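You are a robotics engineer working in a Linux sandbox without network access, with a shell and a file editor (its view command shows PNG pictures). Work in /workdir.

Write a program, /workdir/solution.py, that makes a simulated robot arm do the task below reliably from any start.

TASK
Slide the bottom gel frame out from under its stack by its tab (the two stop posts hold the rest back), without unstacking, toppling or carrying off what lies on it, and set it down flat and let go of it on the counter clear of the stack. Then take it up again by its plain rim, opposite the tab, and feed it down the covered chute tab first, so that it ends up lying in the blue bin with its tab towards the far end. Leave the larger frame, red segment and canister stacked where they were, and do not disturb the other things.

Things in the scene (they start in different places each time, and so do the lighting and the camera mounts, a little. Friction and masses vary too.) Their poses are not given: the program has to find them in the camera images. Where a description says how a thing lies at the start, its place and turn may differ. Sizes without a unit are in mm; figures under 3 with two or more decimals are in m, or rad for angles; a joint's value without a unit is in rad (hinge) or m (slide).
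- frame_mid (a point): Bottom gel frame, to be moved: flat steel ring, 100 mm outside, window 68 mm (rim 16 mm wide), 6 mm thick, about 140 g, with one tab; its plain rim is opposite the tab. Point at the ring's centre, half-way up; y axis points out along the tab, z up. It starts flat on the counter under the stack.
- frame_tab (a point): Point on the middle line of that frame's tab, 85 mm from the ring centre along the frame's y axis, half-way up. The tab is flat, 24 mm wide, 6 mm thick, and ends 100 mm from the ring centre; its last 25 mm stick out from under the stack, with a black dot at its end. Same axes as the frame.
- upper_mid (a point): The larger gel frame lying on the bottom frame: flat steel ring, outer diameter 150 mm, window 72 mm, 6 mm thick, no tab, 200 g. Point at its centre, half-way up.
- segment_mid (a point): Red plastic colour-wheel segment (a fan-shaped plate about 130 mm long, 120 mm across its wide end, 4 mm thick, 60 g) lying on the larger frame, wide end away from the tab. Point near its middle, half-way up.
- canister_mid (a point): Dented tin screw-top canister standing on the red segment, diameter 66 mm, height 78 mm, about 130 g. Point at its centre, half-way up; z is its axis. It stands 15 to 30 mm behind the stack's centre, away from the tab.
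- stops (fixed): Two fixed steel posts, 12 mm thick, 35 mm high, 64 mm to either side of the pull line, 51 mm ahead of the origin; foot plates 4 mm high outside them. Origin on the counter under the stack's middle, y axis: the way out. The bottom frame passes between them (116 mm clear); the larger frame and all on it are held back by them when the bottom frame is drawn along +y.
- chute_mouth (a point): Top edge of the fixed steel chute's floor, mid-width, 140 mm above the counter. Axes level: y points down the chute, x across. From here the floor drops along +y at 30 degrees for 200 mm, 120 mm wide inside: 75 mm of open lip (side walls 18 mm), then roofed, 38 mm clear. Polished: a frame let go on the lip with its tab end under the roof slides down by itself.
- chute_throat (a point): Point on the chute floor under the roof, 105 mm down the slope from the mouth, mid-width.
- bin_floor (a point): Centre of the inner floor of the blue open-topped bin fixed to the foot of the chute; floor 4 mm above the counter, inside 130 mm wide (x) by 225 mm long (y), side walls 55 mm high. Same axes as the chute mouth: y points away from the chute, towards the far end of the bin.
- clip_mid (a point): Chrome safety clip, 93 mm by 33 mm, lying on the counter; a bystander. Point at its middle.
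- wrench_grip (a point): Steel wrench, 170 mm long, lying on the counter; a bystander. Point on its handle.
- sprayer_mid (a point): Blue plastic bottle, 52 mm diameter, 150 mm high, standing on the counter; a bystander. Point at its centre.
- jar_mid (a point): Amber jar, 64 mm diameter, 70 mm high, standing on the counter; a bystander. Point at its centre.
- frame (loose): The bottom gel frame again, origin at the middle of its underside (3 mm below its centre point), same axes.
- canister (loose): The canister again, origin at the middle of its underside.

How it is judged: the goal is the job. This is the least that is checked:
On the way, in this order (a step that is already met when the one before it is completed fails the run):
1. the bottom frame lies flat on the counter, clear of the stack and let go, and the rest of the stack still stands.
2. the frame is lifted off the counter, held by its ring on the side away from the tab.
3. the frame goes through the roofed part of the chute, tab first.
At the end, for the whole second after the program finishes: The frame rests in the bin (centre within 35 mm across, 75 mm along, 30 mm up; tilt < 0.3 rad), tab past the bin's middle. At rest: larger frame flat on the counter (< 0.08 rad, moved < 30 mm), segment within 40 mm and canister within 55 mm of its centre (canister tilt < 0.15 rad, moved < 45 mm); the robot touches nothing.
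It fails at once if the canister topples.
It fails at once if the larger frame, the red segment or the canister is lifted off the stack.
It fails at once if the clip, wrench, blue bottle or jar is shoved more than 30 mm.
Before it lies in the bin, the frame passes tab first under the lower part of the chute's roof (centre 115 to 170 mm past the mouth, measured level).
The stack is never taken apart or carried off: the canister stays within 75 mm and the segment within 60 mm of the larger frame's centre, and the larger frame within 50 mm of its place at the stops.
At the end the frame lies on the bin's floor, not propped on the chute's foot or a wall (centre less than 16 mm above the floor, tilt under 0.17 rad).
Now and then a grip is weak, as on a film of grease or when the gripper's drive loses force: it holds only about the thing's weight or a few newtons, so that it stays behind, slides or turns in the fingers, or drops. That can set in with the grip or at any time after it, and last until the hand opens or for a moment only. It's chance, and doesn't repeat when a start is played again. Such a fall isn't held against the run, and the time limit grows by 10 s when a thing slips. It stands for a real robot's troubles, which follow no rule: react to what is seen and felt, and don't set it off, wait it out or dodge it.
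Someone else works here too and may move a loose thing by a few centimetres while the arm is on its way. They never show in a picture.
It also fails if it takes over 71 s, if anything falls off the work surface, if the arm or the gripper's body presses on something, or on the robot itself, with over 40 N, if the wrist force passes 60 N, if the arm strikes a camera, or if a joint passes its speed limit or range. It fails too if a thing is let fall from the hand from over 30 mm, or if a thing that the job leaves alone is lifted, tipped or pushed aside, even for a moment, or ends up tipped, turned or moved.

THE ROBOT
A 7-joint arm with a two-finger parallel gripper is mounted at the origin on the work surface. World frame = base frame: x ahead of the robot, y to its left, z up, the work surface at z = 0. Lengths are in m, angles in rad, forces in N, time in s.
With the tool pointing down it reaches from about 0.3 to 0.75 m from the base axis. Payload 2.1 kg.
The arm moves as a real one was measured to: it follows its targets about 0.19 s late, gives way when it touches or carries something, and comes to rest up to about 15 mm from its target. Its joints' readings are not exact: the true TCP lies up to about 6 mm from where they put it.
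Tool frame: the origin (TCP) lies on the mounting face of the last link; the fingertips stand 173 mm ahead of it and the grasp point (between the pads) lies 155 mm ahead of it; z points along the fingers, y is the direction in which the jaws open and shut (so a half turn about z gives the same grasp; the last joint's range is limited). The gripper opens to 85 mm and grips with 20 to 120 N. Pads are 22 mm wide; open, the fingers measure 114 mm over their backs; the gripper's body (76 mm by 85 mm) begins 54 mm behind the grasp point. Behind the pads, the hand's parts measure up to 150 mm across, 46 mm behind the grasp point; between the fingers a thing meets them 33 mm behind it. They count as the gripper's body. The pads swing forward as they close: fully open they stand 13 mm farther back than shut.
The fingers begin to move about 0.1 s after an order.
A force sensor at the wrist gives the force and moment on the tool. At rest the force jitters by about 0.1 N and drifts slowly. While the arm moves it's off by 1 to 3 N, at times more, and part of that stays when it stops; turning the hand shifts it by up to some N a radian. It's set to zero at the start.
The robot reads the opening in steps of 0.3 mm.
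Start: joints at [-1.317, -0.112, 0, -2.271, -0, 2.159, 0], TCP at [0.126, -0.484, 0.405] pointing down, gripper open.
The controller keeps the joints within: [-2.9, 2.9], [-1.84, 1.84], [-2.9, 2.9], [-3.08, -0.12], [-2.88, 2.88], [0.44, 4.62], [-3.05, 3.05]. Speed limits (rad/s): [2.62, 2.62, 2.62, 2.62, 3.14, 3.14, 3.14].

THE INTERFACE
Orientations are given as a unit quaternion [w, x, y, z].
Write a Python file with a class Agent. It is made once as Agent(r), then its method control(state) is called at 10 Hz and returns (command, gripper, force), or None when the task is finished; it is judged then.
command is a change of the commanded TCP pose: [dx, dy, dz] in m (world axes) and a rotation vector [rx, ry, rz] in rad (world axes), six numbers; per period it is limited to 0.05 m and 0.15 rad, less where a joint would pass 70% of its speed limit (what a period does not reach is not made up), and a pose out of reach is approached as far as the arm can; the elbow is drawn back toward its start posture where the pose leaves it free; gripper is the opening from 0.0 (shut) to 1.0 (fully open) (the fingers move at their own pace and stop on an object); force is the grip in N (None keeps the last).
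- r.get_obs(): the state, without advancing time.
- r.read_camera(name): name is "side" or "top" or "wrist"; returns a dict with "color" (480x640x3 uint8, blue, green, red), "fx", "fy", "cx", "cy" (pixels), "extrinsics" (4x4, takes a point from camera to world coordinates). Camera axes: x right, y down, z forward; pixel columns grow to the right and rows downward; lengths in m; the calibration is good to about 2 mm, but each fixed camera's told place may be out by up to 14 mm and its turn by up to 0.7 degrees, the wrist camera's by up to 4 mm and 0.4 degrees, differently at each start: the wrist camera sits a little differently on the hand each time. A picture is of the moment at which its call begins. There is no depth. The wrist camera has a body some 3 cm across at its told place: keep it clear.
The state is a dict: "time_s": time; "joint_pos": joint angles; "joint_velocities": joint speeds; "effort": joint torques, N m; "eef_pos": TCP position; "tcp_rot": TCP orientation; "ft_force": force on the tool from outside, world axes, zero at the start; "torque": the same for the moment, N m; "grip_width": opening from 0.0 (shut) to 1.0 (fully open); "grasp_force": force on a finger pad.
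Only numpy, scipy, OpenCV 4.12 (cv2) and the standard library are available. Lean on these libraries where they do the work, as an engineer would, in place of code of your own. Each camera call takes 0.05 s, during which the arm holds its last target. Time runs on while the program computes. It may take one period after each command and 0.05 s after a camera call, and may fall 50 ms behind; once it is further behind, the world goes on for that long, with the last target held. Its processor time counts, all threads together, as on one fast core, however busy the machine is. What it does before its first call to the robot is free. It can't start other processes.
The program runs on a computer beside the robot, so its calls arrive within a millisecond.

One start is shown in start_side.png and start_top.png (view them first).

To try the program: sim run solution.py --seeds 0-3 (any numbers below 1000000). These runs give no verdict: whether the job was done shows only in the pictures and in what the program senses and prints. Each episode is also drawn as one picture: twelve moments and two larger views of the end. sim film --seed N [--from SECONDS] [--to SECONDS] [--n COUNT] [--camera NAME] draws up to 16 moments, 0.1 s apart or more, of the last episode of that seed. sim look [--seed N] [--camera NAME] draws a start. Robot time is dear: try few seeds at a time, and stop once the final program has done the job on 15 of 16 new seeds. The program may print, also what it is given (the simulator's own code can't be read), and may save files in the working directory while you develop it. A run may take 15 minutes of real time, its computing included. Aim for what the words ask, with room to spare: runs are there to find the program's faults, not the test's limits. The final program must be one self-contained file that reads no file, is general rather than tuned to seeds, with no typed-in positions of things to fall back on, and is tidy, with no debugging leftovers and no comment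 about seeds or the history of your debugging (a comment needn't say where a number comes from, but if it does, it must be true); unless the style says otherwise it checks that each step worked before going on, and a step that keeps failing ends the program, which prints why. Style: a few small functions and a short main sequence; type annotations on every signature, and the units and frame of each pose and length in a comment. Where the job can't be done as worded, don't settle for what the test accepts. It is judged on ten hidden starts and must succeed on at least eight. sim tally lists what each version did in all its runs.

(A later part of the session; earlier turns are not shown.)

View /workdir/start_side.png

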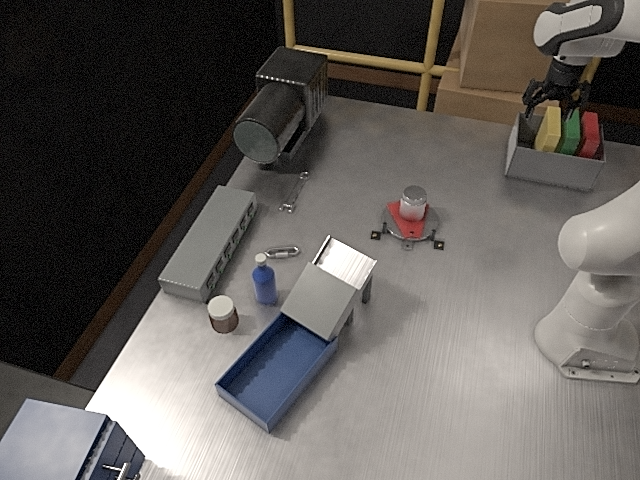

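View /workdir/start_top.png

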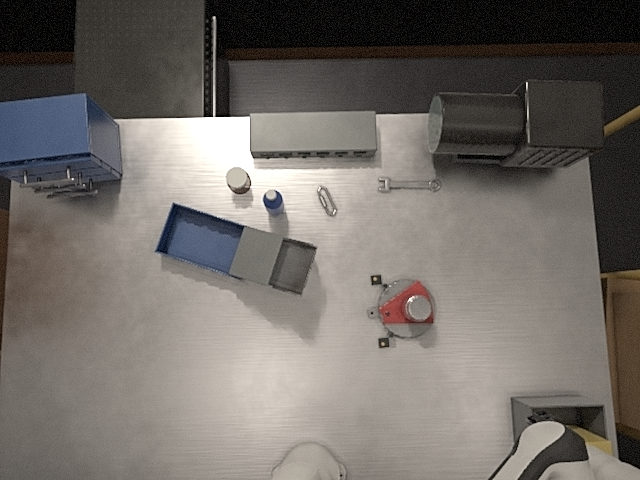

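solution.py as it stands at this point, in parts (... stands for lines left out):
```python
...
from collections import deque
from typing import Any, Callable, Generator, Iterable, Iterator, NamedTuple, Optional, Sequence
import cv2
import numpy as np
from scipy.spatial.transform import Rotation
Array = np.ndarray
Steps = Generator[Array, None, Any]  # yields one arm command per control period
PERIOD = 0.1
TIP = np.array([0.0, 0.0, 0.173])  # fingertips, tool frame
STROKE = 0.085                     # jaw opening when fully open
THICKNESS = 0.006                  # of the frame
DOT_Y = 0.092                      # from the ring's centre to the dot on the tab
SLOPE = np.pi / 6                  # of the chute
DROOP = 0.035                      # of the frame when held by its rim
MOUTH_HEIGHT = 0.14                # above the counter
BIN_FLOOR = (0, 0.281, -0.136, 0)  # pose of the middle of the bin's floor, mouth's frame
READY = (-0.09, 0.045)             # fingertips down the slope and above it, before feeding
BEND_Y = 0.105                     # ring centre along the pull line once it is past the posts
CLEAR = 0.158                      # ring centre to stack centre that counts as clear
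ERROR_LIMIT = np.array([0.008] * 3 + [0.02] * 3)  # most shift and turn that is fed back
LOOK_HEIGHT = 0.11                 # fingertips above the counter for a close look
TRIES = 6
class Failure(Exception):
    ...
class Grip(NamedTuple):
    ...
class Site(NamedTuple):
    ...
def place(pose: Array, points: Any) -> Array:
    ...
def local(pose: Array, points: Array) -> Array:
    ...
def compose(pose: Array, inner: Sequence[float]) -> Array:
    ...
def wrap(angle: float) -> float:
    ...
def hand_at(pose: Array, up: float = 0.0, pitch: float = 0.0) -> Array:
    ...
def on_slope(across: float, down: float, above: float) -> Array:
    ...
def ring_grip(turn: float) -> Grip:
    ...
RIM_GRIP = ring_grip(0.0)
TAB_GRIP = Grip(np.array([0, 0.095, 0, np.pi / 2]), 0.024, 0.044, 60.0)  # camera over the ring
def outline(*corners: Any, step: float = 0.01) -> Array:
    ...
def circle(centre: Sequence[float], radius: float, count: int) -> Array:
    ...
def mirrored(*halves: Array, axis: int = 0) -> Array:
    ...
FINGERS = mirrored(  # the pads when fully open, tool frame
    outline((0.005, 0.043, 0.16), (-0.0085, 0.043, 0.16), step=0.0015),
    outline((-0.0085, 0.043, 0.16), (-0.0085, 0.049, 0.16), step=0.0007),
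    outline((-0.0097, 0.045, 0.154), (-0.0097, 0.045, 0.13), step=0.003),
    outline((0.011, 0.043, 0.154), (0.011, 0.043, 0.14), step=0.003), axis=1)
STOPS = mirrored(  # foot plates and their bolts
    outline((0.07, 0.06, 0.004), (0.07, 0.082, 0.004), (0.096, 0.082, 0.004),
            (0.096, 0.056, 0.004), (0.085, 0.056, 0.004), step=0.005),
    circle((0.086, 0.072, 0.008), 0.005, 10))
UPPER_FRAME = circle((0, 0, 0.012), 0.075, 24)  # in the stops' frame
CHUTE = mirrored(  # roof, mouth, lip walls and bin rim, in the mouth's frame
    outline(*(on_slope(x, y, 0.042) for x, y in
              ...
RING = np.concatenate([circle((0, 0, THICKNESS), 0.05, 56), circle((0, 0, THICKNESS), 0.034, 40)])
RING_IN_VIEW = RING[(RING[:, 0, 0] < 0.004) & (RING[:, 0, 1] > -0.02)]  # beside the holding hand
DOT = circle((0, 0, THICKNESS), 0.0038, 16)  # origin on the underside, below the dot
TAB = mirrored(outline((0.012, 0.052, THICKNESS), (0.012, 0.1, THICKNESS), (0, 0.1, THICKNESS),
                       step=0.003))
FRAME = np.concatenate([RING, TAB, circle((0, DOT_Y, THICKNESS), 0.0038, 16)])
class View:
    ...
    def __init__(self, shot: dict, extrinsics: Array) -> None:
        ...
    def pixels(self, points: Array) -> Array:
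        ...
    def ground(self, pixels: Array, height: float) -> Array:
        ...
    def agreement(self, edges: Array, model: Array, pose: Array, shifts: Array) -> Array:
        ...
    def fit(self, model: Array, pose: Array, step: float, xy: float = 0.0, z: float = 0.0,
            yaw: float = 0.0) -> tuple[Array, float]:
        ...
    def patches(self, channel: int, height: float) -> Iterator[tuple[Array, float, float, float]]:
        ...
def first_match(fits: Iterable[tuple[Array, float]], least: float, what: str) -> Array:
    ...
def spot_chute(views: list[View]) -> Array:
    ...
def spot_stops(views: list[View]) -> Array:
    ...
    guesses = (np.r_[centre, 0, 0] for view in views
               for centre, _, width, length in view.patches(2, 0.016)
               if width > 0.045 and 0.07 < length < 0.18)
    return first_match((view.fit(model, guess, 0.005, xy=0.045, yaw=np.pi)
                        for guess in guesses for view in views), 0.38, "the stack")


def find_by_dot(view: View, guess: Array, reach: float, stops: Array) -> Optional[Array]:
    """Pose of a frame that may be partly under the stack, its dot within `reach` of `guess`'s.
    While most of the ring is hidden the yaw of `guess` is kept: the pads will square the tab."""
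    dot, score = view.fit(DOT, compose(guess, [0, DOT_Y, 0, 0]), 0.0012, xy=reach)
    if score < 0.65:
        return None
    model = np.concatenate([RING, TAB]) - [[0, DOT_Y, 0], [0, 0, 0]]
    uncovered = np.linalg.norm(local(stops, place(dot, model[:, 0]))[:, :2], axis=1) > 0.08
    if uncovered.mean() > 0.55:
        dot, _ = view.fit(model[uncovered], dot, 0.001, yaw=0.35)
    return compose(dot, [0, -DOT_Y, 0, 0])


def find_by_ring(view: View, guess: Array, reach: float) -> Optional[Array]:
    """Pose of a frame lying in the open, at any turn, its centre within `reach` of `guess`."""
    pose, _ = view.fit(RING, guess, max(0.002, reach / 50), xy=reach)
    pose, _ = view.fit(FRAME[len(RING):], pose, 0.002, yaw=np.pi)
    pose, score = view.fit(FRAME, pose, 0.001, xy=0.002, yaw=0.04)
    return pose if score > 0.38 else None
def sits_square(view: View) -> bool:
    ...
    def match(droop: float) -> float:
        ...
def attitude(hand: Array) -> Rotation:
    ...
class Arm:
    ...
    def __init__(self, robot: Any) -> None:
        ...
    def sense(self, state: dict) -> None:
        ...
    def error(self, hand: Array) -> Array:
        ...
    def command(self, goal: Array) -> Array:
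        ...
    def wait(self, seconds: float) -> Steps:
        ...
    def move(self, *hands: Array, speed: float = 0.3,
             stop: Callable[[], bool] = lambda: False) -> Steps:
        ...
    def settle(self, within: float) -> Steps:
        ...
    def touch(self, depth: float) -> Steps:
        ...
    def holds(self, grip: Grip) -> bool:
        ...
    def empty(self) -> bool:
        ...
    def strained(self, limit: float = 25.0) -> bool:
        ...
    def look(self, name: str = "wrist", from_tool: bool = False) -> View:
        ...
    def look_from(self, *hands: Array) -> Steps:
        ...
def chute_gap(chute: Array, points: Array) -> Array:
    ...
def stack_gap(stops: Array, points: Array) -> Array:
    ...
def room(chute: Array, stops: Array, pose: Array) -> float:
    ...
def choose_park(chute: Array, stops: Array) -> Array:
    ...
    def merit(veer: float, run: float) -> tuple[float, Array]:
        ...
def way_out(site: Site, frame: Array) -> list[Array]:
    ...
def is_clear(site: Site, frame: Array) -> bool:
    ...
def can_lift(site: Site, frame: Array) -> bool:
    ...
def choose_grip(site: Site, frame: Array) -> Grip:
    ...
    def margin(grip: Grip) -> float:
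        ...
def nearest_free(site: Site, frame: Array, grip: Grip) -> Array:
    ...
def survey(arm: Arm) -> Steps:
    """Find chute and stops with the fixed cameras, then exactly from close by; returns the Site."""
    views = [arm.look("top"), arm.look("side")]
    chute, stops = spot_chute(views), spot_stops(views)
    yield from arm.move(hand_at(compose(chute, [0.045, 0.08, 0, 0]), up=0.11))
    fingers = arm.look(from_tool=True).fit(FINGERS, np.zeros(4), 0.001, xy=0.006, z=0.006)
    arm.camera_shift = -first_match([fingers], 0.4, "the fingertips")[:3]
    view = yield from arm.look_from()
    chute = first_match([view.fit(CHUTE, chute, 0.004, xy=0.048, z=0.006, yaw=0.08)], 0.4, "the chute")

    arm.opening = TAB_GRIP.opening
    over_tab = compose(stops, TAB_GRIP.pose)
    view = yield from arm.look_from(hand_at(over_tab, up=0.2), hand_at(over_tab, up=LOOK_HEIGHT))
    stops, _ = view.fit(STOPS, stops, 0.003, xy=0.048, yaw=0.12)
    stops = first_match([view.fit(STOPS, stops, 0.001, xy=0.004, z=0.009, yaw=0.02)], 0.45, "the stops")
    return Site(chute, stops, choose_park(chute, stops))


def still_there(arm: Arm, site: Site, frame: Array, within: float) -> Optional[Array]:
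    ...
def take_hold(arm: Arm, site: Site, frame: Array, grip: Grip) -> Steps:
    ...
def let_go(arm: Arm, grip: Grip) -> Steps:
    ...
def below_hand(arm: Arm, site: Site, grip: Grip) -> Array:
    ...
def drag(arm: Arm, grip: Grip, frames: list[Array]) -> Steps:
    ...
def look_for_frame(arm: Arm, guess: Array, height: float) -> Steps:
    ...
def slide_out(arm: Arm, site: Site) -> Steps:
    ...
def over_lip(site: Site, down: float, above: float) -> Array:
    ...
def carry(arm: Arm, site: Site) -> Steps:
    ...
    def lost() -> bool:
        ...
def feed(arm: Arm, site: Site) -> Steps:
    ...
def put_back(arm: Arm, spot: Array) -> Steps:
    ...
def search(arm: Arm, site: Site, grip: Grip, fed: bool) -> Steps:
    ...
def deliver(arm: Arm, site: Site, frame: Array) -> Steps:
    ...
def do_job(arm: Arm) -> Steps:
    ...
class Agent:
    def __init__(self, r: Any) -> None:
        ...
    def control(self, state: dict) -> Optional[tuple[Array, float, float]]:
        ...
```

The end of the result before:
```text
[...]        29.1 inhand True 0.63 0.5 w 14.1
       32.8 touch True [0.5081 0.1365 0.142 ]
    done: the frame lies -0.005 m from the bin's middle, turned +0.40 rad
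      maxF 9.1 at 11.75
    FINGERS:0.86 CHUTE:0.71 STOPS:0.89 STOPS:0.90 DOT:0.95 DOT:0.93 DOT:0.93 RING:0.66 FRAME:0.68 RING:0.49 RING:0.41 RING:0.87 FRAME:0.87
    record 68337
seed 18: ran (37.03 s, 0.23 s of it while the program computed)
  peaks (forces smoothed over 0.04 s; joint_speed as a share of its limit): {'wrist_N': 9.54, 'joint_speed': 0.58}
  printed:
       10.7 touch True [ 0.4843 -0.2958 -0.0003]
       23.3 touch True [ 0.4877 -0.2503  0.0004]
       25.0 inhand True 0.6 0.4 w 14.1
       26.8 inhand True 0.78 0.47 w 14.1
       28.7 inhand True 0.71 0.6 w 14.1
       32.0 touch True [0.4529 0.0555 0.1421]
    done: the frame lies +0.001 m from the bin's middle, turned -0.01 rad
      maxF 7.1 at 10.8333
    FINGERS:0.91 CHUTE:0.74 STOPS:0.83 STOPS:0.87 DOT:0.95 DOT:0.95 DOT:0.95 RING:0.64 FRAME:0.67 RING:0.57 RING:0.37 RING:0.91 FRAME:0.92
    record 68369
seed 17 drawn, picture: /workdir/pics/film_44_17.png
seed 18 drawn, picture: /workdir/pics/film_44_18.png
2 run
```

```bash
cd /workdir; awk 'length>100{print FILENAME": "FNR}' solution.py; wc -l solution.py; sed -n '1,135p;260,470p' solution.py
```

```text
solution.py: 468
solution.py: 485
solution.py: 491
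692 solution.py
"""Draw the bottom gel frame out of its stack, set it down, and feed it down the chute.

Lengths are in m, angles in rad, forces in N and times in s throughout.
A *pose* is [x, y, z, yaw] in the world frame unless a comment names another frame.
A *hand pose* is [x, y, z, yaw, pitch] of the point between the fingertips, world frame: yaw is
the heading of the tool's x axis, pitch leans the hand about that axis (0: straight down).
An *edge model* is an (n, 2, 3) array of points and edge directions in its object's frame.
"""
from collections import deque
from typing import Any, Callable, Generator, Iterable, Iterator, NamedTuple, Optional, Sequence

import cv2
import numpy as np
from scipy.spatial.transform import Rotation

Array = np.ndarray
Steps = Generator[Array, None, Any]  # yields one arm command per control period

PERIOD = 0.1
TIP = np.array([0.0, 0.0, 0.173])  # fingertips, tool frame
STROKE = 0.085                     # jaw opening when fully open
THICKNESS = 0.006                  # of the frame
DOT_Y = 0.092                      # from the ring's centre to the dot on the tab
SLOPE = np.pi / 6                  # of the chute
DROOP = 0.035                      # of the frame when held by its rim
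MOUTH_HEIGHT = 0.14                # above the counter
BIN_FLOOR = (0, 0.281, -0.136, 0)  # pose of the middle of the bin's floor, mouth's frame
READY = (-0.09, 0.045)             # fingertips down the slope and above it, before feeding
BEND_Y = 0.105                     # ring centre along the pull line once it is past the posts
CLEAR = 0.158                      # ring centre to stack centre that counts as clear
ERROR_LIMIT = np.array([0.008] * 3 + [0.02] * 3)  # most shift and turn that is fed back
LOOK_HEIGHT = 0.11                 # fingertips above the counter for a close look
TRIES = 6


class Failure(Exception):
    """A step could not be done; the message says why."""


class Grip(NamedTuple):
    """A way of holding the frame."""
    pose: Array     # of the fingertips, in the gel frame's own axes
    width: float    # of the part between the pads
    opening: float  # of the jaws on the way down
    force: float


class Site(NamedTuple):
    """Poses found by the survey."""
    chute: Array  # the mouth
    stops: Array  # on the counter under the stack's middle
    park: Array   # where the frame is to be set down


# ---------------------------------------------------------------- geometry

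def place(pose: Array, points: Any) -> Array:
    """Take points (..., 3) from the frame of `pose` to the world."""
    return np.asarray(points) @ Rotation.from_euler("z", pose[3]).as_matrix().T + pose[:3]


def local(pose: Array, points: Array) -> Array:
    """Take world points (..., 3) to the frame of `pose`."""
    return (points - pose[:3]) @ Rotation.from_euler("z", pose[3]).as_matrix()


def compose(pose: Array, inner: Sequence[float]) -> Array:
    """World pose of the pose `inner`, which is given in the frame of `pose`."""
    return np.r_[place(pose, inner[:3]), pose[3] + inner[3]]


def wrap(angle: float) -> float:
    return (angle + np.pi) % (2 * np.pi) - np.pi


def hand_at(pose: Array, up: float = 0.0, pitch: float = 0.0) -> Array:
    """Hand pose `up` above `pose`, its yaw within the last joint's half turn either way."""
    bearing = np.arctan2(pose[1], pose[0])
    return np.r_[pose[:2], pose[2] + up, bearing + wrap(pose[3] - bearing), pitch]


def on_slope(across: float, down: float, above: float) -> Array:
    """Point in the mouth's frame, from distances across, down and square to the chute floor."""
    return Rotation.from_euler("x", -SLOPE).apply([across, down, above])


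def ring_grip(turn: float) -> Grip:
    """One finger in the window and one outside, `turn` round the ring from the plain rim."""
    return Grip(compose(np.array([0, 0, 0, turn]), [0, -0.042, 0, 0]), 0.017, 0.040, 60.0)


RIM_GRIP = ring_grip(0.0)
TAB_GRIP = Grip(np.array([0, 0.095, 0, np.pi / 2]), 0.024, 0.044, 60.0)  # camera over the ring


# ---------------------------------------------------------------- edge models

def outline(*corners: Any, step: float = 0.01) -> Array:
    """Edge model of the line through `corners`, with a point about every `step`."""
    parts = []
    for start, end in zip(np.array(corners[:-1]), np.array(corners[1:])):
        length = np.linalg.norm(end - start)
        count = max(3, round(length / step))
        points = start + (end - start) * (np.arange(count)[:, None] + 0.5) / count
        parts.append(np.stack([points, np.tile((end - start) / length, (count, 1))], 1))
    return np.concatenate(parts)


def circle(centre: Sequence[float], radius: float, count: int) -> Array:
    """Edge model of a level circle."""
    angle = np.linspace(0, 2 * np.pi, count, endpoint=False)
    spoke = np.stack([np.cos(angle), np.sin(angle), 0 * angle], 1)
    return np.stack([centre + radius * spoke, np.cross([0, 0, 1], spoke)], 1)


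def mirrored(*halves: Array, axis: int = 0) -> Array:
    """Edge model of `halves` together with their mirror image along `axis`."""
    half = np.concatenate(halves)
    return np.concatenate([half, half * (1 - 2 * np.eye(3)[axis])])


FINGERS = mirrored(  # the pads when fully open, tool frame
    outline((0.005, 0.043, 0.16), (-0.0085, 0.043, 0.16), step=0.0015),
    outline((-0.0085, 0.043, 0.16), (-0.0085, 0.049, 0.16), step=0.0007),
    outline((-0.0097, 0.045, 0.154), (-0.0097, 0.045, 0.13), step=0.003),
    outline((0.011, 0.043, 0.154), (0.011, 0.043, 0.14), step=0.003), axis=1)
STOPS = mirrored(  # foot plates and their bolts
    outline((0.07, 0.06, 0.004), (0.07, 0.082, 0.004), (0.096, 0.082, 0.004),
            (0.096, 0.056, 0.004), (0.085, 0.056, 0.004), step=0.005),
    circle((0.086, 0.072, 0.008), 0.005, 10))
UPPER_FRAME = circle((0, 0, 0.012), 0.075, 24)  # in the stops' frame
CHUTE = mirrored(  # roof, mouth, lip walls and bin rim, in the mouth's frame
    outline(*(on_slope(x, y, 0.042) for x, y in
              [(0, 0.075), (0.064, 0.075), (0.064, 0.2), (0, 0.2)])),
    outline(on_slope(0, 0, 0), on_slope(0.06, 0, 0)),
    pose, _ = view.fit(FRAME[len(RING):], pose, 0.002, yaw=np.pi)
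    pose, score = view.fit(FRAME, pose, 0.001, xy=0.002, yaw=0.04)
    return pose if score > 0.38 else None


def sits_square(view: View) -> bool:
    """Whether the frame, seen in the tool frame, sits level in the rim grip rather than hangs."""
    def match(droop: float) -> float:
        tilt = Rotation.from_euler("x", np.pi - droop)
        centre = np.r_[TIP + tilt.apply(-RIM_GRIP.pose[:3]), 0]
        return view.fit(RING_IN_VIEW @ tilt.as_matrix().T, centre, 0.001, xy=0.001)[1]

    level = max(map(match, (0.02, 0.05, 0.08, 0.11)))
    return level > max(0.2, max(map(match, np.arange(0.2, 0.7, 0.05))) - 0.08)


# ---------------------------------------------------------------- the arm

def attitude(hand: Array) -> Rotation:
    """Tool orientation of a hand pose."""
    return Rotation.from_euler("ZX", [hand[3], np.pi - hand[4]])


class Arm:
    """Fingertip motion with the arm's standing error trimmed out, the jaws, and the cameras."""

    def __init__(self, robot: Any) -> None:
        self.robot = robot
        self.sense(robot.get_obs())
        self.sent = self.state["eef_pos"], self.rotation  # commanded TCP pose
        self.goal = np.r_[self.tip, self.rotation.as_euler("ZYX")[0], 0.0]  # hand pose
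        self.recent = deque([self.goal] * 4, maxlen=4)  # goals that the arm is still following
        self.trim = np.zeros(6)         # shift and rotation vector added to the goal, world axes
        self.camera_shift = np.zeros(3)  # wrist camera's true place less its told one, tool frame
        self.opening, self.force = STROKE, 40.0

    def sense(self, state: dict) -> None:
        self.state = state
        self.rotation = Rotation.from_quat(state["tcp_rot"], scalar_first=True)
        self.tip = state["eef_pos"] + self.rotation.apply(TIP)
        self.width = state["grip_width"] * STROKE

    def error(self, hand: Array) -> Array:
        """Shift and rotation vector, world axes, from where the hand is to `hand`."""
        return np.r_[hand[:3] - self.tip, (attitude(hand) * self.rotation.inv()).as_rotvec()]

    def command(self, goal: Array) -> Array:
        """This period's command towards `goal`, with PI feedback on the error beyond the lag."""
        error = self.error(np.array([0.25, 0.45, 0.3, 0.0]) @ self.recent)
        error = np.clip(error, -ERROR_LIMIT, ERROR_LIMIT)
        self.trim = np.clip(self.trim + 0.2 * error, -3 * ERROR_LIMIT, 3 * ERROR_LIMIT)
        offset = self.trim + 0.5 * error
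        self.goal = goal
        self.recent.append(goal)
        position = goal[:3] - attitude(goal).apply(TIP) + offset[:3]
        rotation = Rotation.from_rotvec(offset[3:]) * attitude(goal)
        change = np.r_[position - self.sent[0], (rotation * self.sent[1].inv()).as_rotvec()]
        self.sent = position, rotation
        return change

    def wait(self, seconds: float) -> Steps:
        for _ in range(round(seconds / PERIOD)):
            yield self.command(self.goal)

    def move(self, *hands: Array, speed: float = 0.3,
             stop: Callable[[], bool] = lambda: False) -> Steps:
        """Go smoothly through hand poses at the mean `speed`; False if `stop` cut it short."""
        path = np.array([self.goal, *hands])
        legs = np.diff(path, axis=0)
        times = np.r_[0, np.cumsum(np.maximum(np.linalg.norm(legs[:, :3], axis=1) / speed,
                                              np.linalg.norm(legs[:, 3:], axis=1) / 0.85))]
        gentle = 3.3 * np.sqrt(np.linalg.norm(legs[:, :3], axis=1).sum())  # bounds acceleration
        count = int(np.ceil(max(times[-1], gentle) / PERIOD))
        for share in (1 - np.cos(np.linspace(0, np.pi, count + 1)[1:])) / 2:
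            if stop():
                return False
            yield self.command(np.array([np.interp(share * times[-1], times, c) for c in path.T]))
        return True

    def settle(self, within: float) -> Steps:
        """Wait, for a second at most, until the fingertips are `within` of the goal in x and y."""
        for _ in range(10):
            yield self.command(self.goal)
            if np.linalg.norm((self.tip - self.goal[:3])[:2]) < within:
                return

    def touch(self, depth: float) -> Steps:
        """Creep along the fingers until they meet something; False if not within `depth`."""
        ahead = attitude(self.goal).apply([0, 0, 1.0])
        free = self.state["ft_force"]
        for _ in range(round(depth / 0.0012)):
            yield self.command(self.goal + np.r_[0.0012 * ahead, 0, 0])
            if (free - self.state["ft_force"]) @ ahead > 4.0:
                self.goal = self.goal + np.r_[(self.tip - self.goal[:3]) @ ahead * ahead, 0, 0]
                self.recent.extend([self.goal] * 4)
                return True
        return False

    def holds(self, grip: Grip) -> bool:
        """Whether the pads press firmly on a part as wide as expected (squeezing reads less)."""
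        firm = self.state["grasp_force"] > 0.7 * grip.force
        return firm and -0.0075 < self.width - grip.width < 0.003

    def empty(self) -> bool:
        return self.width < 0.003

    def strained(self, limit: float = 25.0) -> bool:
        return np.linalg.norm(self.state["ft_force"]) > limit

    def look(self, name: str = "wrist", from_tool: bool = False) -> View:
        """A picture, its camera placed in the world or, if `from_tool`, in the tool frame."""
        self.sense(self.robot.get_obs())
        shot = self.robot.read_camera(name)
        camera = np.array(shot["extrinsics"])
        if name == "wrist":
            camera[:3, 3] += self.rotation.apply(self.camera_shift)
        if from_tool:
            camera[:3, 3] -= self.state["eef_pos"]
            camera[:3] = self.rotation.inv().as_matrix() @ camera[:3]
        return View(shot, camera)

    def look_from(self, *hands: Array) -> Steps:
        """Go through hand poses and return the wrist camera's view from the last."""
        yield from self.move(*hands)
        yield from self.wait(0.4)
        return self.look()


# ---------------------------------------------------------------- planning

def chute_gap(chute: Array, points: Array) -> Array:
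    """Level distance of world points from the footprint of chute and bin."""
    offset = np.abs(local(chute, points)[..., :2] - [0, 0.198])
    return np.linalg.norm(np.maximum(offset - [0.069, 0.2], 0), axis=-1)


def stack_gap(stops: Array, points: Array) -> Array:
    """Level distance of world points (n, 3) from the stack and the stops."""
    offset = local(stops, points)[:, None, :2] - [[0, 0], [0.08, 0.066], [-0.08, 0.066]]
    return (np.linalg.norm(offset, axis=2) - [0.08, 0.024, 0.024]).min(axis=1)


def room(chute: Array, stops: Array, pose: Array) -> float:
    """Least margin, to obstacles and to the arm's limits, of an upright hand whose fingertips
    are on the counter at `pose`."""
    upper = place(pose, [[0, 0.035, 0], [0, -0.035, 0], [-0.05, 0, 0]])  # discs of 42 mm radius
    fingers = place(pose, [[0, 0.02, 0], [0, -0.02, 0]])                 # discs of 15 mm radius
    wrist_turn = abs(wrap(pose[3] - np.arctan2(pose[1], pose[0])))
    return min(chute_gap(chute, upper).min() - 0.042, stack_gap(stops, fingers).min() - 0.015,
               np.hypot(*pose[:2]) - 0.29, 0.77 - np.hypot(*pose[:2]), 0.2 * (2.8 - wrist_turn))


def choose_park(chute: Array, stops: Array) -> Array:
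    """Frame pose with room for both grips, veering from the pull line to get it and to stay on
    the robot's side of the counter."""
    bend = compose(compose(stops, [0, BEND_Y, 0, 0]), TAB_GRIP.pose)

    def merit(veer: float, run: float) -> tuple[float, Array]:
        park = compose(compose(stops, [0, BEND_Y, 0, veer]), [0, run, 0, 0])
        tab, rim = compose(park, TAB_GRIP.pose), compose(park, RIM_GRIP.pose)
        gap = min(room(chute, stops, pose) for pose in (tab, rim, (bend + tab) / 2))
        gap = min(gap, np.linalg.norm((park - stops)[:2]) - CLEAR + 0.01)
        stretch = max(0.0, np.hypot(*tab[:2]) - 0.52)
        return min(gap, 0.025) - 0.01 * abs(veer) - 0.01 * run - 0.1 * stretch, park

    options = [merit(veer, run) for veer in np.linspace(-1.0, 1.0, 21)
               for run in (0.06, 0.07, 0.08, 0.09, 0.1)]
    return max(options, key=lambda option: option[0])[1]


def way_out(site: Site, frame: Array) -> list[Array]:
    """Frame poses that lead from `frame` between the posts to the parking place."""
    y = local(site.stops, frame[:3])[1]
    return [compose(site.stops, [0, along, 0, 0]) for along in (y + 0.02, BEND_Y)
            if y + 0.01 < along <= BEND_Y] + [site.park]


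def is_clear(site: Site, frame: Array) -> bool:
    """Whether the frame is clear of the stack."""
    return np.linalg.norm((frame - site.stops)[:2]) > CLEAR


def can_lift(site: Site, frame: Array) -> bool:
    """Whether the frame can rise straight up past the chute."""
    return chute_gap(site.chute, place(frame, FRAME[:, 0])).min() > 0.02


def choose_grip(site: Site, frame: Array) -> Grip:
    """The rim grip if the hand fits there, else the grip with most room."""
    def margin(grip: Grip) -> float:
        return room(site.chute, site.stops, compose(frame, grip.pose))

    if margin(RIM_GRIP) > 0.003:
        return RIM_GRIP
    grip = max([TAB_GRIP, *map(ring_grip, np.linspace(-2.2, 2.2, 12))], key=margin)
    if margin(grip) < 0:
        raise Failure("the frame lies where the hand does not fit")
    return grip


def nearest_free(site: Site, frame: Array, grip: Grip) -> Array:
    """Frame pose near `frame`, rather towards the robot than away, that it can be slid to with
    `grip` and then lifted from by its plain rim."""
    steps = np.arange(-0.21, 0.211, 0.015)
    moves = np.stack(np.meshgrid(steps, steps, [0], [-0.5, 0, 0.5]), -1).reshape(-1, 4)
    outward = np.maximum(np.hypot(*(frame + moves)[:, :2].T) - np.hypot(*frame[:2]), 0)
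    for pose in frame + moves[np.argsort(np.abs(moves) @ [1, 1, 0, 0.1] + 2 * outward)]:
        points = place(pose, FRAME[:, 0])
        if (chute_gap(site.chute, points).min() > 0.03 and stack_gap(site.stops, points).min() > 0.01
                and min(room(site.chute, site.stops, compose(pose, g.pose))
                        for g in (grip, RIM_GRIP)) > 0.012):
```

```bash
cd /workdir; python3 - <<'E'
import re
s=open('solution.py').read()
s=s.replace("from typing import Any, Callable, Generator, Iterable, Iterator, NamedTuple, Optional, Sequence","from typing import (Any, Callable, Generator, Iterable, Iterator, NamedTuple, Optional, Sequence,\n                    TypeVar)")
s=s.replace("Steps = Generator[Array, None, Any]  # yields one arm command per control period","Result = TypeVar(\"Result\")\nSteps = Generator[Array, None, Result]  # yields one arm command per control period")
T=dict(wait='None',move='bool',settle='None',touch='bool',look_from='View',survey='Site',take_hold='Optional[Array]',let_go='None',drag='None',look_for_frame='Optional[Array]',slide_out='Array',carry='bool',feed='bool',put_back='None',search='Array',deliver='Array',do_job='None')
for k,v in T.items():
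    s,n=re.subn(r'(def %s\((?:[^\n]*|[^\n]*\n[^\n]*)\) -> )Steps:'%k,r'\1Steps[%s]:'%v,s);assert n==1,k
s=s.replace('''        if (chute_gap(site.chute, points).min() > 0.03 and stack_gap(site.stops, points).min() > 0.01
''','''        if (chute_gap(site.chute, points).min() > 0.03
                and stack_gap(site.stops, points).min() > 0.01
''')
s=s.replace('''    chute = first_match([view.fit(CHUTE, chute, 0.004, xy=0.048, z=0.006, yaw=0.08)], 0.4, "the chute")
''','''    chute = first_match([view.fit(CHUTE, chute, 0.004, xy=0.048, z=0.006, yaw=0.08)], 0.4,
                        "the chute from close by")
''').replace('''    stops = first_match([view.fit(STOPS, stops, 0.001, xy=0.004, z=0.009, yaw=0.02)], 0.45, "the stops")
''','''    stops = first_match([view.fit(STOPS, stops, 0.001, xy=0.004, z=0.009, yaw=0.02)], 0.45,
                        "the stops from close by")
''')
s=s.replace("def do_job(arm: Arm) -> Steps[None]:\n","def do_job(arm: Arm) -> Steps[None]:\n    \"\"\"The main sequence.\"\"\"\n")
s=s.replace("Lengths are in m, angles in rad, forces in N and times in s throughout.","Lengths are in m, angles in rad, forces in N and times in s throughout.\nThe world frame is the robot's base frame: x ahead, y to the left, z up from the counter.")
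open('solution.py','w').write(s)
E
awk 'length>100{print FILENAME": "FNR}' solution.py; grep -n "Steps:" solution.py; sed -n '478,720p' solution.py; sim run solution.py --seeds 100-103
```

```text

# ---------------------------------------------------------------- the steps

def survey(arm: Arm) -> Steps[Site]:
    """Find chute and stops with the fixed cameras, then exactly from close by; returns the Site."""
    views = [arm.look("top"), arm.look("side")]
    chute, stops = spot_chute(views), spot_stops(views)
    yield from arm.move(hand_at(compose(chute, [0.045, 0.08, 0, 0]), up=0.11))
    fingers = arm.look(from_tool=True).fit(FINGERS, np.zeros(4), 0.001, xy=0.006, z=0.006)
    arm.camera_shift = -first_match([fingers], 0.4, "the fingertips")[:3]
    view = yield from arm.look_from()
    chute = first_match([view.fit(CHUTE, chute, 0.004, xy=0.048, z=0.006, yaw=0.08)], 0.4,
                        "the chute from close by")

    arm.opening = TAB_GRIP.opening
    over_tab = compose(stops, TAB_GRIP.pose)
    view = yield from arm.look_from(hand_at(over_tab, up=0.2), hand_at(over_tab, up=LOOK_HEIGHT))
    stops, _ = view.fit(STOPS, stops, 0.003, xy=0.048, yaw=0.12)
    stops = first_match([view.fit(STOPS, stops, 0.001, xy=0.004, z=0.009, yaw=0.02)], 0.45,
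                        "the stops from close by")
    return Site(chute, stops, choose_park(chute, stops))


def still_there(arm: Arm, site: Site, frame: Array, within: float) -> Optional[Array]:
    """The frame's pose seen from close by, or None if it is not `within` of the pose `frame`."""
    if np.linalg.norm((frame - site.stops)[:2]) < 0.115:  # much of the ring is covered
        seen = find_by_dot(arm.look(), frame, within, site.stops)
    else:
        seen, _ = arm.look().fit(RING, frame, 0.002, xy=0.044)
    if seen is None or np.linalg.norm((seen - frame)[:2]) > within:
        print("the frame is not where it was")
        return None
    return seen


def take_hold(arm: Arm, site: Site, frame: Array, grip: Grip) -> Steps[Optional[Array]]:
    """Come down round the frame, feel for the counter and grip; returns its pose or None."""
    arm.opening, arm.force = grip.opening, grip.force
    above = hand_at(compose(frame, grip.pose), up=0.04)
    yield from arm.move(np.r_[above[:2], arm.goal[2], above[3:]], above)
    yield from arm.wait(0.3)
    frame = still_there(arm, site, frame, 0.015)
    if frame is None:
        return None
    target = compose(frame, grip.pose)
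    yield from arm.move(hand_at(target, up=0.022))
    yield from arm.settle(0.002)
    free = arm.state["ft_force"][2]
    reached = yield from arm.move(hand_at(target, up=0.004), speed=0.03,
                                  stop=lambda: arm.state["ft_force"][2] - free > 4.0)
    if not reached or not (yield from arm.touch(0.018)) or arm.goal[2] > target[2] + 0.004:
        print("the fingers did not come down on the counter")
        return None
    yield from arm.move(arm.goal + [0, 0, 0.0025, 0, 0])  # the pads swing forward as they close
    if still_there(arm, site, frame, 0.009) is None:
        return None
    arm.opening = 0.0
    yield from arm.wait(0.6)
    return frame if arm.holds(grip) else None


def let_go(arm: Arm, grip: Grip) -> Steps[None]:
    """Open the jaws and rise to looking height; empty jaws stay shut so as to brush nothing."""
    if not arm.empty():
        arm.opening = grip.opening
        yield from arm.wait(0.4)
    yield from arm.move(np.r_[arm.goal[:2], max(arm.goal[2], LOOK_HEIGHT), arm.goal[3:]])
    arm.opening = grip.opening


def below_hand(arm: Arm, site: Site, grip: Grip) -> Array:
    """Pose of a frame on the counter straight below where `grip` would now hold it."""
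    hand = np.r_[arm.tip[:2], site.stops[2], arm.goal[3] - grip.pose[3]]
    return compose(hand, np.r_[-grip.pose[:3], 0])


def drag(arm: Arm, grip: Grip, frames: list[Array]) -> Steps[None]:
    """Slide the held frame along the counter through poses, as far as the grip lasts."""
    path = [hand_at(compose(frame, grip.pose)) for frame in frames]
    if not (yield from arm.move(*(np.r_[hand[:2], arm.goal[2], hand[3:]] for hand in path),
                                speed=0.05, stop=lambda: arm.strained() or not arm.holds(grip))):
        print("the grip gave way or the frame snagged while it was being slid")
        arm.goal = np.r_[arm.tip[:2], arm.goal[2:]]
    yield from arm.wait(0.2)


def look_for_frame(arm: Arm, guess: Array, height: float) -> Steps[Optional[Array]]:
    """Look down with the fingertips `height` above `guess`; returns the frame's pose or None."""
    over = hand_at(compose(guess, [0.17 * height, 0, 0, 0]), up=height)
    view = yield from arm.look_from(np.r_[arm.goal[:2], over[2], arm.goal[3:]], over)
    return find_by_ring(view, guess, 0.6 * height)


def slide_out(arm: Arm, site: Site) -> Steps[Array]:
    """Draw the frame out by its tab and let go; returns its pose, seen clear of the stack."""
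    frame = site.stops
    for _ in range(TRIES):
        view = yield from arm.look_from(hand_at(compose(frame, TAB_GRIP.pose), up=LOOK_HEIGHT))
        seen = find_by_dot(view, frame, 0.05, site.stops)
        frame = frame if seen is None else seen
        if seen is not None and not is_clear(site, frame):
            if (held := (yield from take_hold(arm, site, frame, TAB_GRIP))) is not None:
                yield from drag(arm, TAB_GRIP, way_out(site, held))
                frame = below_hand(arm, site, TAB_GRIP)
            yield from let_go(arm, TAB_GRIP)
        if is_clear(site, frame):
            seen = yield from look_for_frame(arm, frame, LOOK_HEIGHT)
            if seen is not None and is_clear(site, seen):
                return seen
            frame = frame if seen is None else seen
    raise Failure("could not draw the frame clear of the stack")


def over_lip(site: Site, down: float, above: float) -> Array:
    """Hand pose `down` the slope from the mouth and `above` the chute floor that holds the frame
    mid-width and parallel to the floor."""
    return hand_at(compose(site.chute, np.r_[on_slope(0, down, above), 0]), pitch=SLOPE - DROOP)


def carry(arm: Arm, site: Site) -> Steps[bool]:
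    """Lift the frame and bring its tab over the lip, checking the grip; False if it gives way."""
    def lost() -> bool:
        return not arm.holds(RIM_GRIP) or arm.strained(12.0)

    start, ready = arm.goal, over_lip(site, *READY)
    for hand in (start + [0, 0, 0.035, 0, 0], np.r_[start[:2], ready[2], start[3:]], ready):
        arrived = yield from arm.move(hand, speed=0.2, stop=lost)
        yield from arm.wait(0.2)
        if not arrived or lost() or not sits_square(arm.look(from_tool=True)):
            print("the grip gave way while the frame was being carried")
            return False
    return True


def feed(arm: Arm, site: Site) -> Steps[bool]:
    """Pass the tab under the roof, lay the frame on the lip and draw the finger out of its
    window; False if the way in is blocked."""
    if not (yield from arm.move(over_lip(site, -0.08, 0.016), over_lip(site, 0.0, 0.012),
                                speed=0.07, stop=lambda: arm.strained(12.0))):
        print("the frame caught on the chute")
        yield from arm.move(over_lip(site, *READY))
        return False
    yield from arm.settle(0.002)
    if not arm.empty():
        yield from arm.touch(0.024)
    arm.opening = 0.03
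    yield from arm.wait(0.3)
    yield from arm.move(arm.goal + np.r_[attitude(arm.goal).apply([0, 0, -0.03]), 0, 0],
                        over_lip(site, -0.03, 0.08), speed=0.15)
    return True


def put_back(arm: Arm, spot: Array) -> Steps[None]:
    """If the frame is still in the fingers, lay it down again at the pose `spot`; let go."""
    rest = hand_at(compose(spot, RIM_GRIP.pose), up=0.003)
    for hand in (np.r_[rest[:2], arm.goal[2], rest[3:]], rest):
        yield from arm.move(hand, speed=0.12, stop=lambda: arm.empty() or arm.strained(20.0))
    yield from arm.wait(0.3)
    yield from let_go(arm, RIM_GRIP)


def search(arm: Arm, site: Site, grip: Grip, fed: bool) -> Steps[Array]:
    """Find the frame: below the hand, below the lip or in the bin (there first if it was `fed`)."""
    here = below_hand(arm, site, grip)
    if not fed:
        yield from arm.wait(0.2)
        if (frame := find_by_ring(arm.look(), here, 0.6 * arm.goal[2])) is not None:
            return frame
    arm.opening = STROKE
    in_bin, below_lip = (compose(site.chute, p) for p in (BIN_FLOOR, (0, -0.07, -MOUTH_HEIGHT, 0)))
    for spot in (in_bin, below_lip, site.park) if fed else (here, below_lip, site.park, in_bin):
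        if (frame := (yield from look_for_frame(arm, spot, 0.24))) is not None:
            return frame
    raise Failure("the frame is neither in the bin nor lying flat on the counter")


def deliver(arm: Arm, site: Site, frame: Array) -> Steps[Array]:
    """Take the frame by its plain rim and send it down the chute, starting over after a slip;
    returns its pose in the bin. A frame that lies awkwardly is first slid into the open."""
    for _ in range(TRIES):
        grip, fed = choose_grip(site, frame), False
        held = yield from take_hold(arm, site, frame, grip)
        if held is not None and not (grip is RIM_GRIP and can_lift(site, held)):
            yield from drag(arm, grip, [nearest_free(site, held, grip)])
        if held is None or grip is not RIM_GRIP or not arm.holds(grip):
            yield from let_go(arm, grip)
        else:
            spot = below_hand(arm, site, grip)
            fed = (yield from carry(arm, site)) and (yield from feed(arm, site))
            if not fed:
                yield from put_back(arm, spot)
        frame = yield from search(arm, site, grip, fed)
        if np.all(np.abs(local(compose(site.chute, BIN_FLOOR), frame[:3])[:2]) < [0.035, 0.075]):
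            return frame
    raise Failure("could not get the frame into the bin")


def do_job(arm: Arm) -> Steps[None]:
    """The main sequence."""
    site = yield from survey(arm)
    frame = yield from slide_out(arm, site)
    frame = yield from deliver(arm, site, frame)
    along, turn = local(site.chute, frame[:3])[1] - BIN_FLOOR[1], wrap(frame[3] - site.chute[3])
    if along < -0.055 or abs(turn) > 0.8:
        raise Failure("the frame is in the bin, but on the chute's foot or the wrong way round")
    print(f"done: the frame lies {along:+.3f} m from the bin's middle, turned {turn:+.2f} rad")


class Agent:
    def __init__(self, r: Any) -> None:
        self.arm = Arm(r)
        self.job = do_job(self.arm)

    def control(self, state: dict) -> Optional[tuple[Array, float, float]]:
        self.arm.sense(state)
        try:
            return next(self.job), self.arm.opening / STROKE, self.arm.force
        except StopIteration:
            pass
        except Failure as reason:
            print(f"stopped: {reason}")
        return None
seed 100: ran (36.89 s, 0.34 s of it while the program computed)
  peaks (forces smoothed over 0.04 s; joint_speed as a share of its limit): {'wrist_N': 11.14, 'joint_speed': 0.58}
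  printed:
    done: the frame lies -0.004 m from the bin's middle, turned +0.27 rad
seed 101: ran (36.25 s, 0.3 s of it while the program computed)
  peaks (forces smoothed over 0.04 s; joint_speed as a share of its limit): {'wrist_N': 8.81, 'joint_speed': 0.56}
  printed:
    done: the frame lies -0.004 m from the bin's middle, turned +0.32 rad
seed 102: ran (54.36 s, 0.21 s of it while the program computed)
  peaks (forces smoothed over 0.04 s; joint_speed as a share of its limit): {'wrist_N': 28.61, 'joint_speed': 0.49}
  printed:
    the grip gave way or the frame snagged while it was being slid
    the grip gave way or the frame snagged while it was being slid
    the grip gave way or the frame snagged while it was being slid
    the grip gave way or the frame snagged while it was being slid
    the grip gave way or the frame snagged while it was being slid
    the grip gave way or the frame snagged while it was being slid
    stopped: could not draw the frame clear of the stack
seed 103: ran (37.06 s, 0.21 s of it while the program computed)
  peaks (forces smoothed over 0.04 s; joint_speed as a share of its limit): {'wrist_N': 14.13, 'joint_speed': 0.55}
  printed:
    done: the frame lies -0.004 m from the bin's middle, turned +0.04 rad
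seed 100 drawn, picture: /workdir/pics/film_48_100.png
seed 101 drawn, picture: /workdir/pics/film_48_101.png
seed 102 drawn, picture: /workdir/pics/film_48_102.png
seed 103 drawn, picture: /workdir/pics/film_48_103.png
4 run
```

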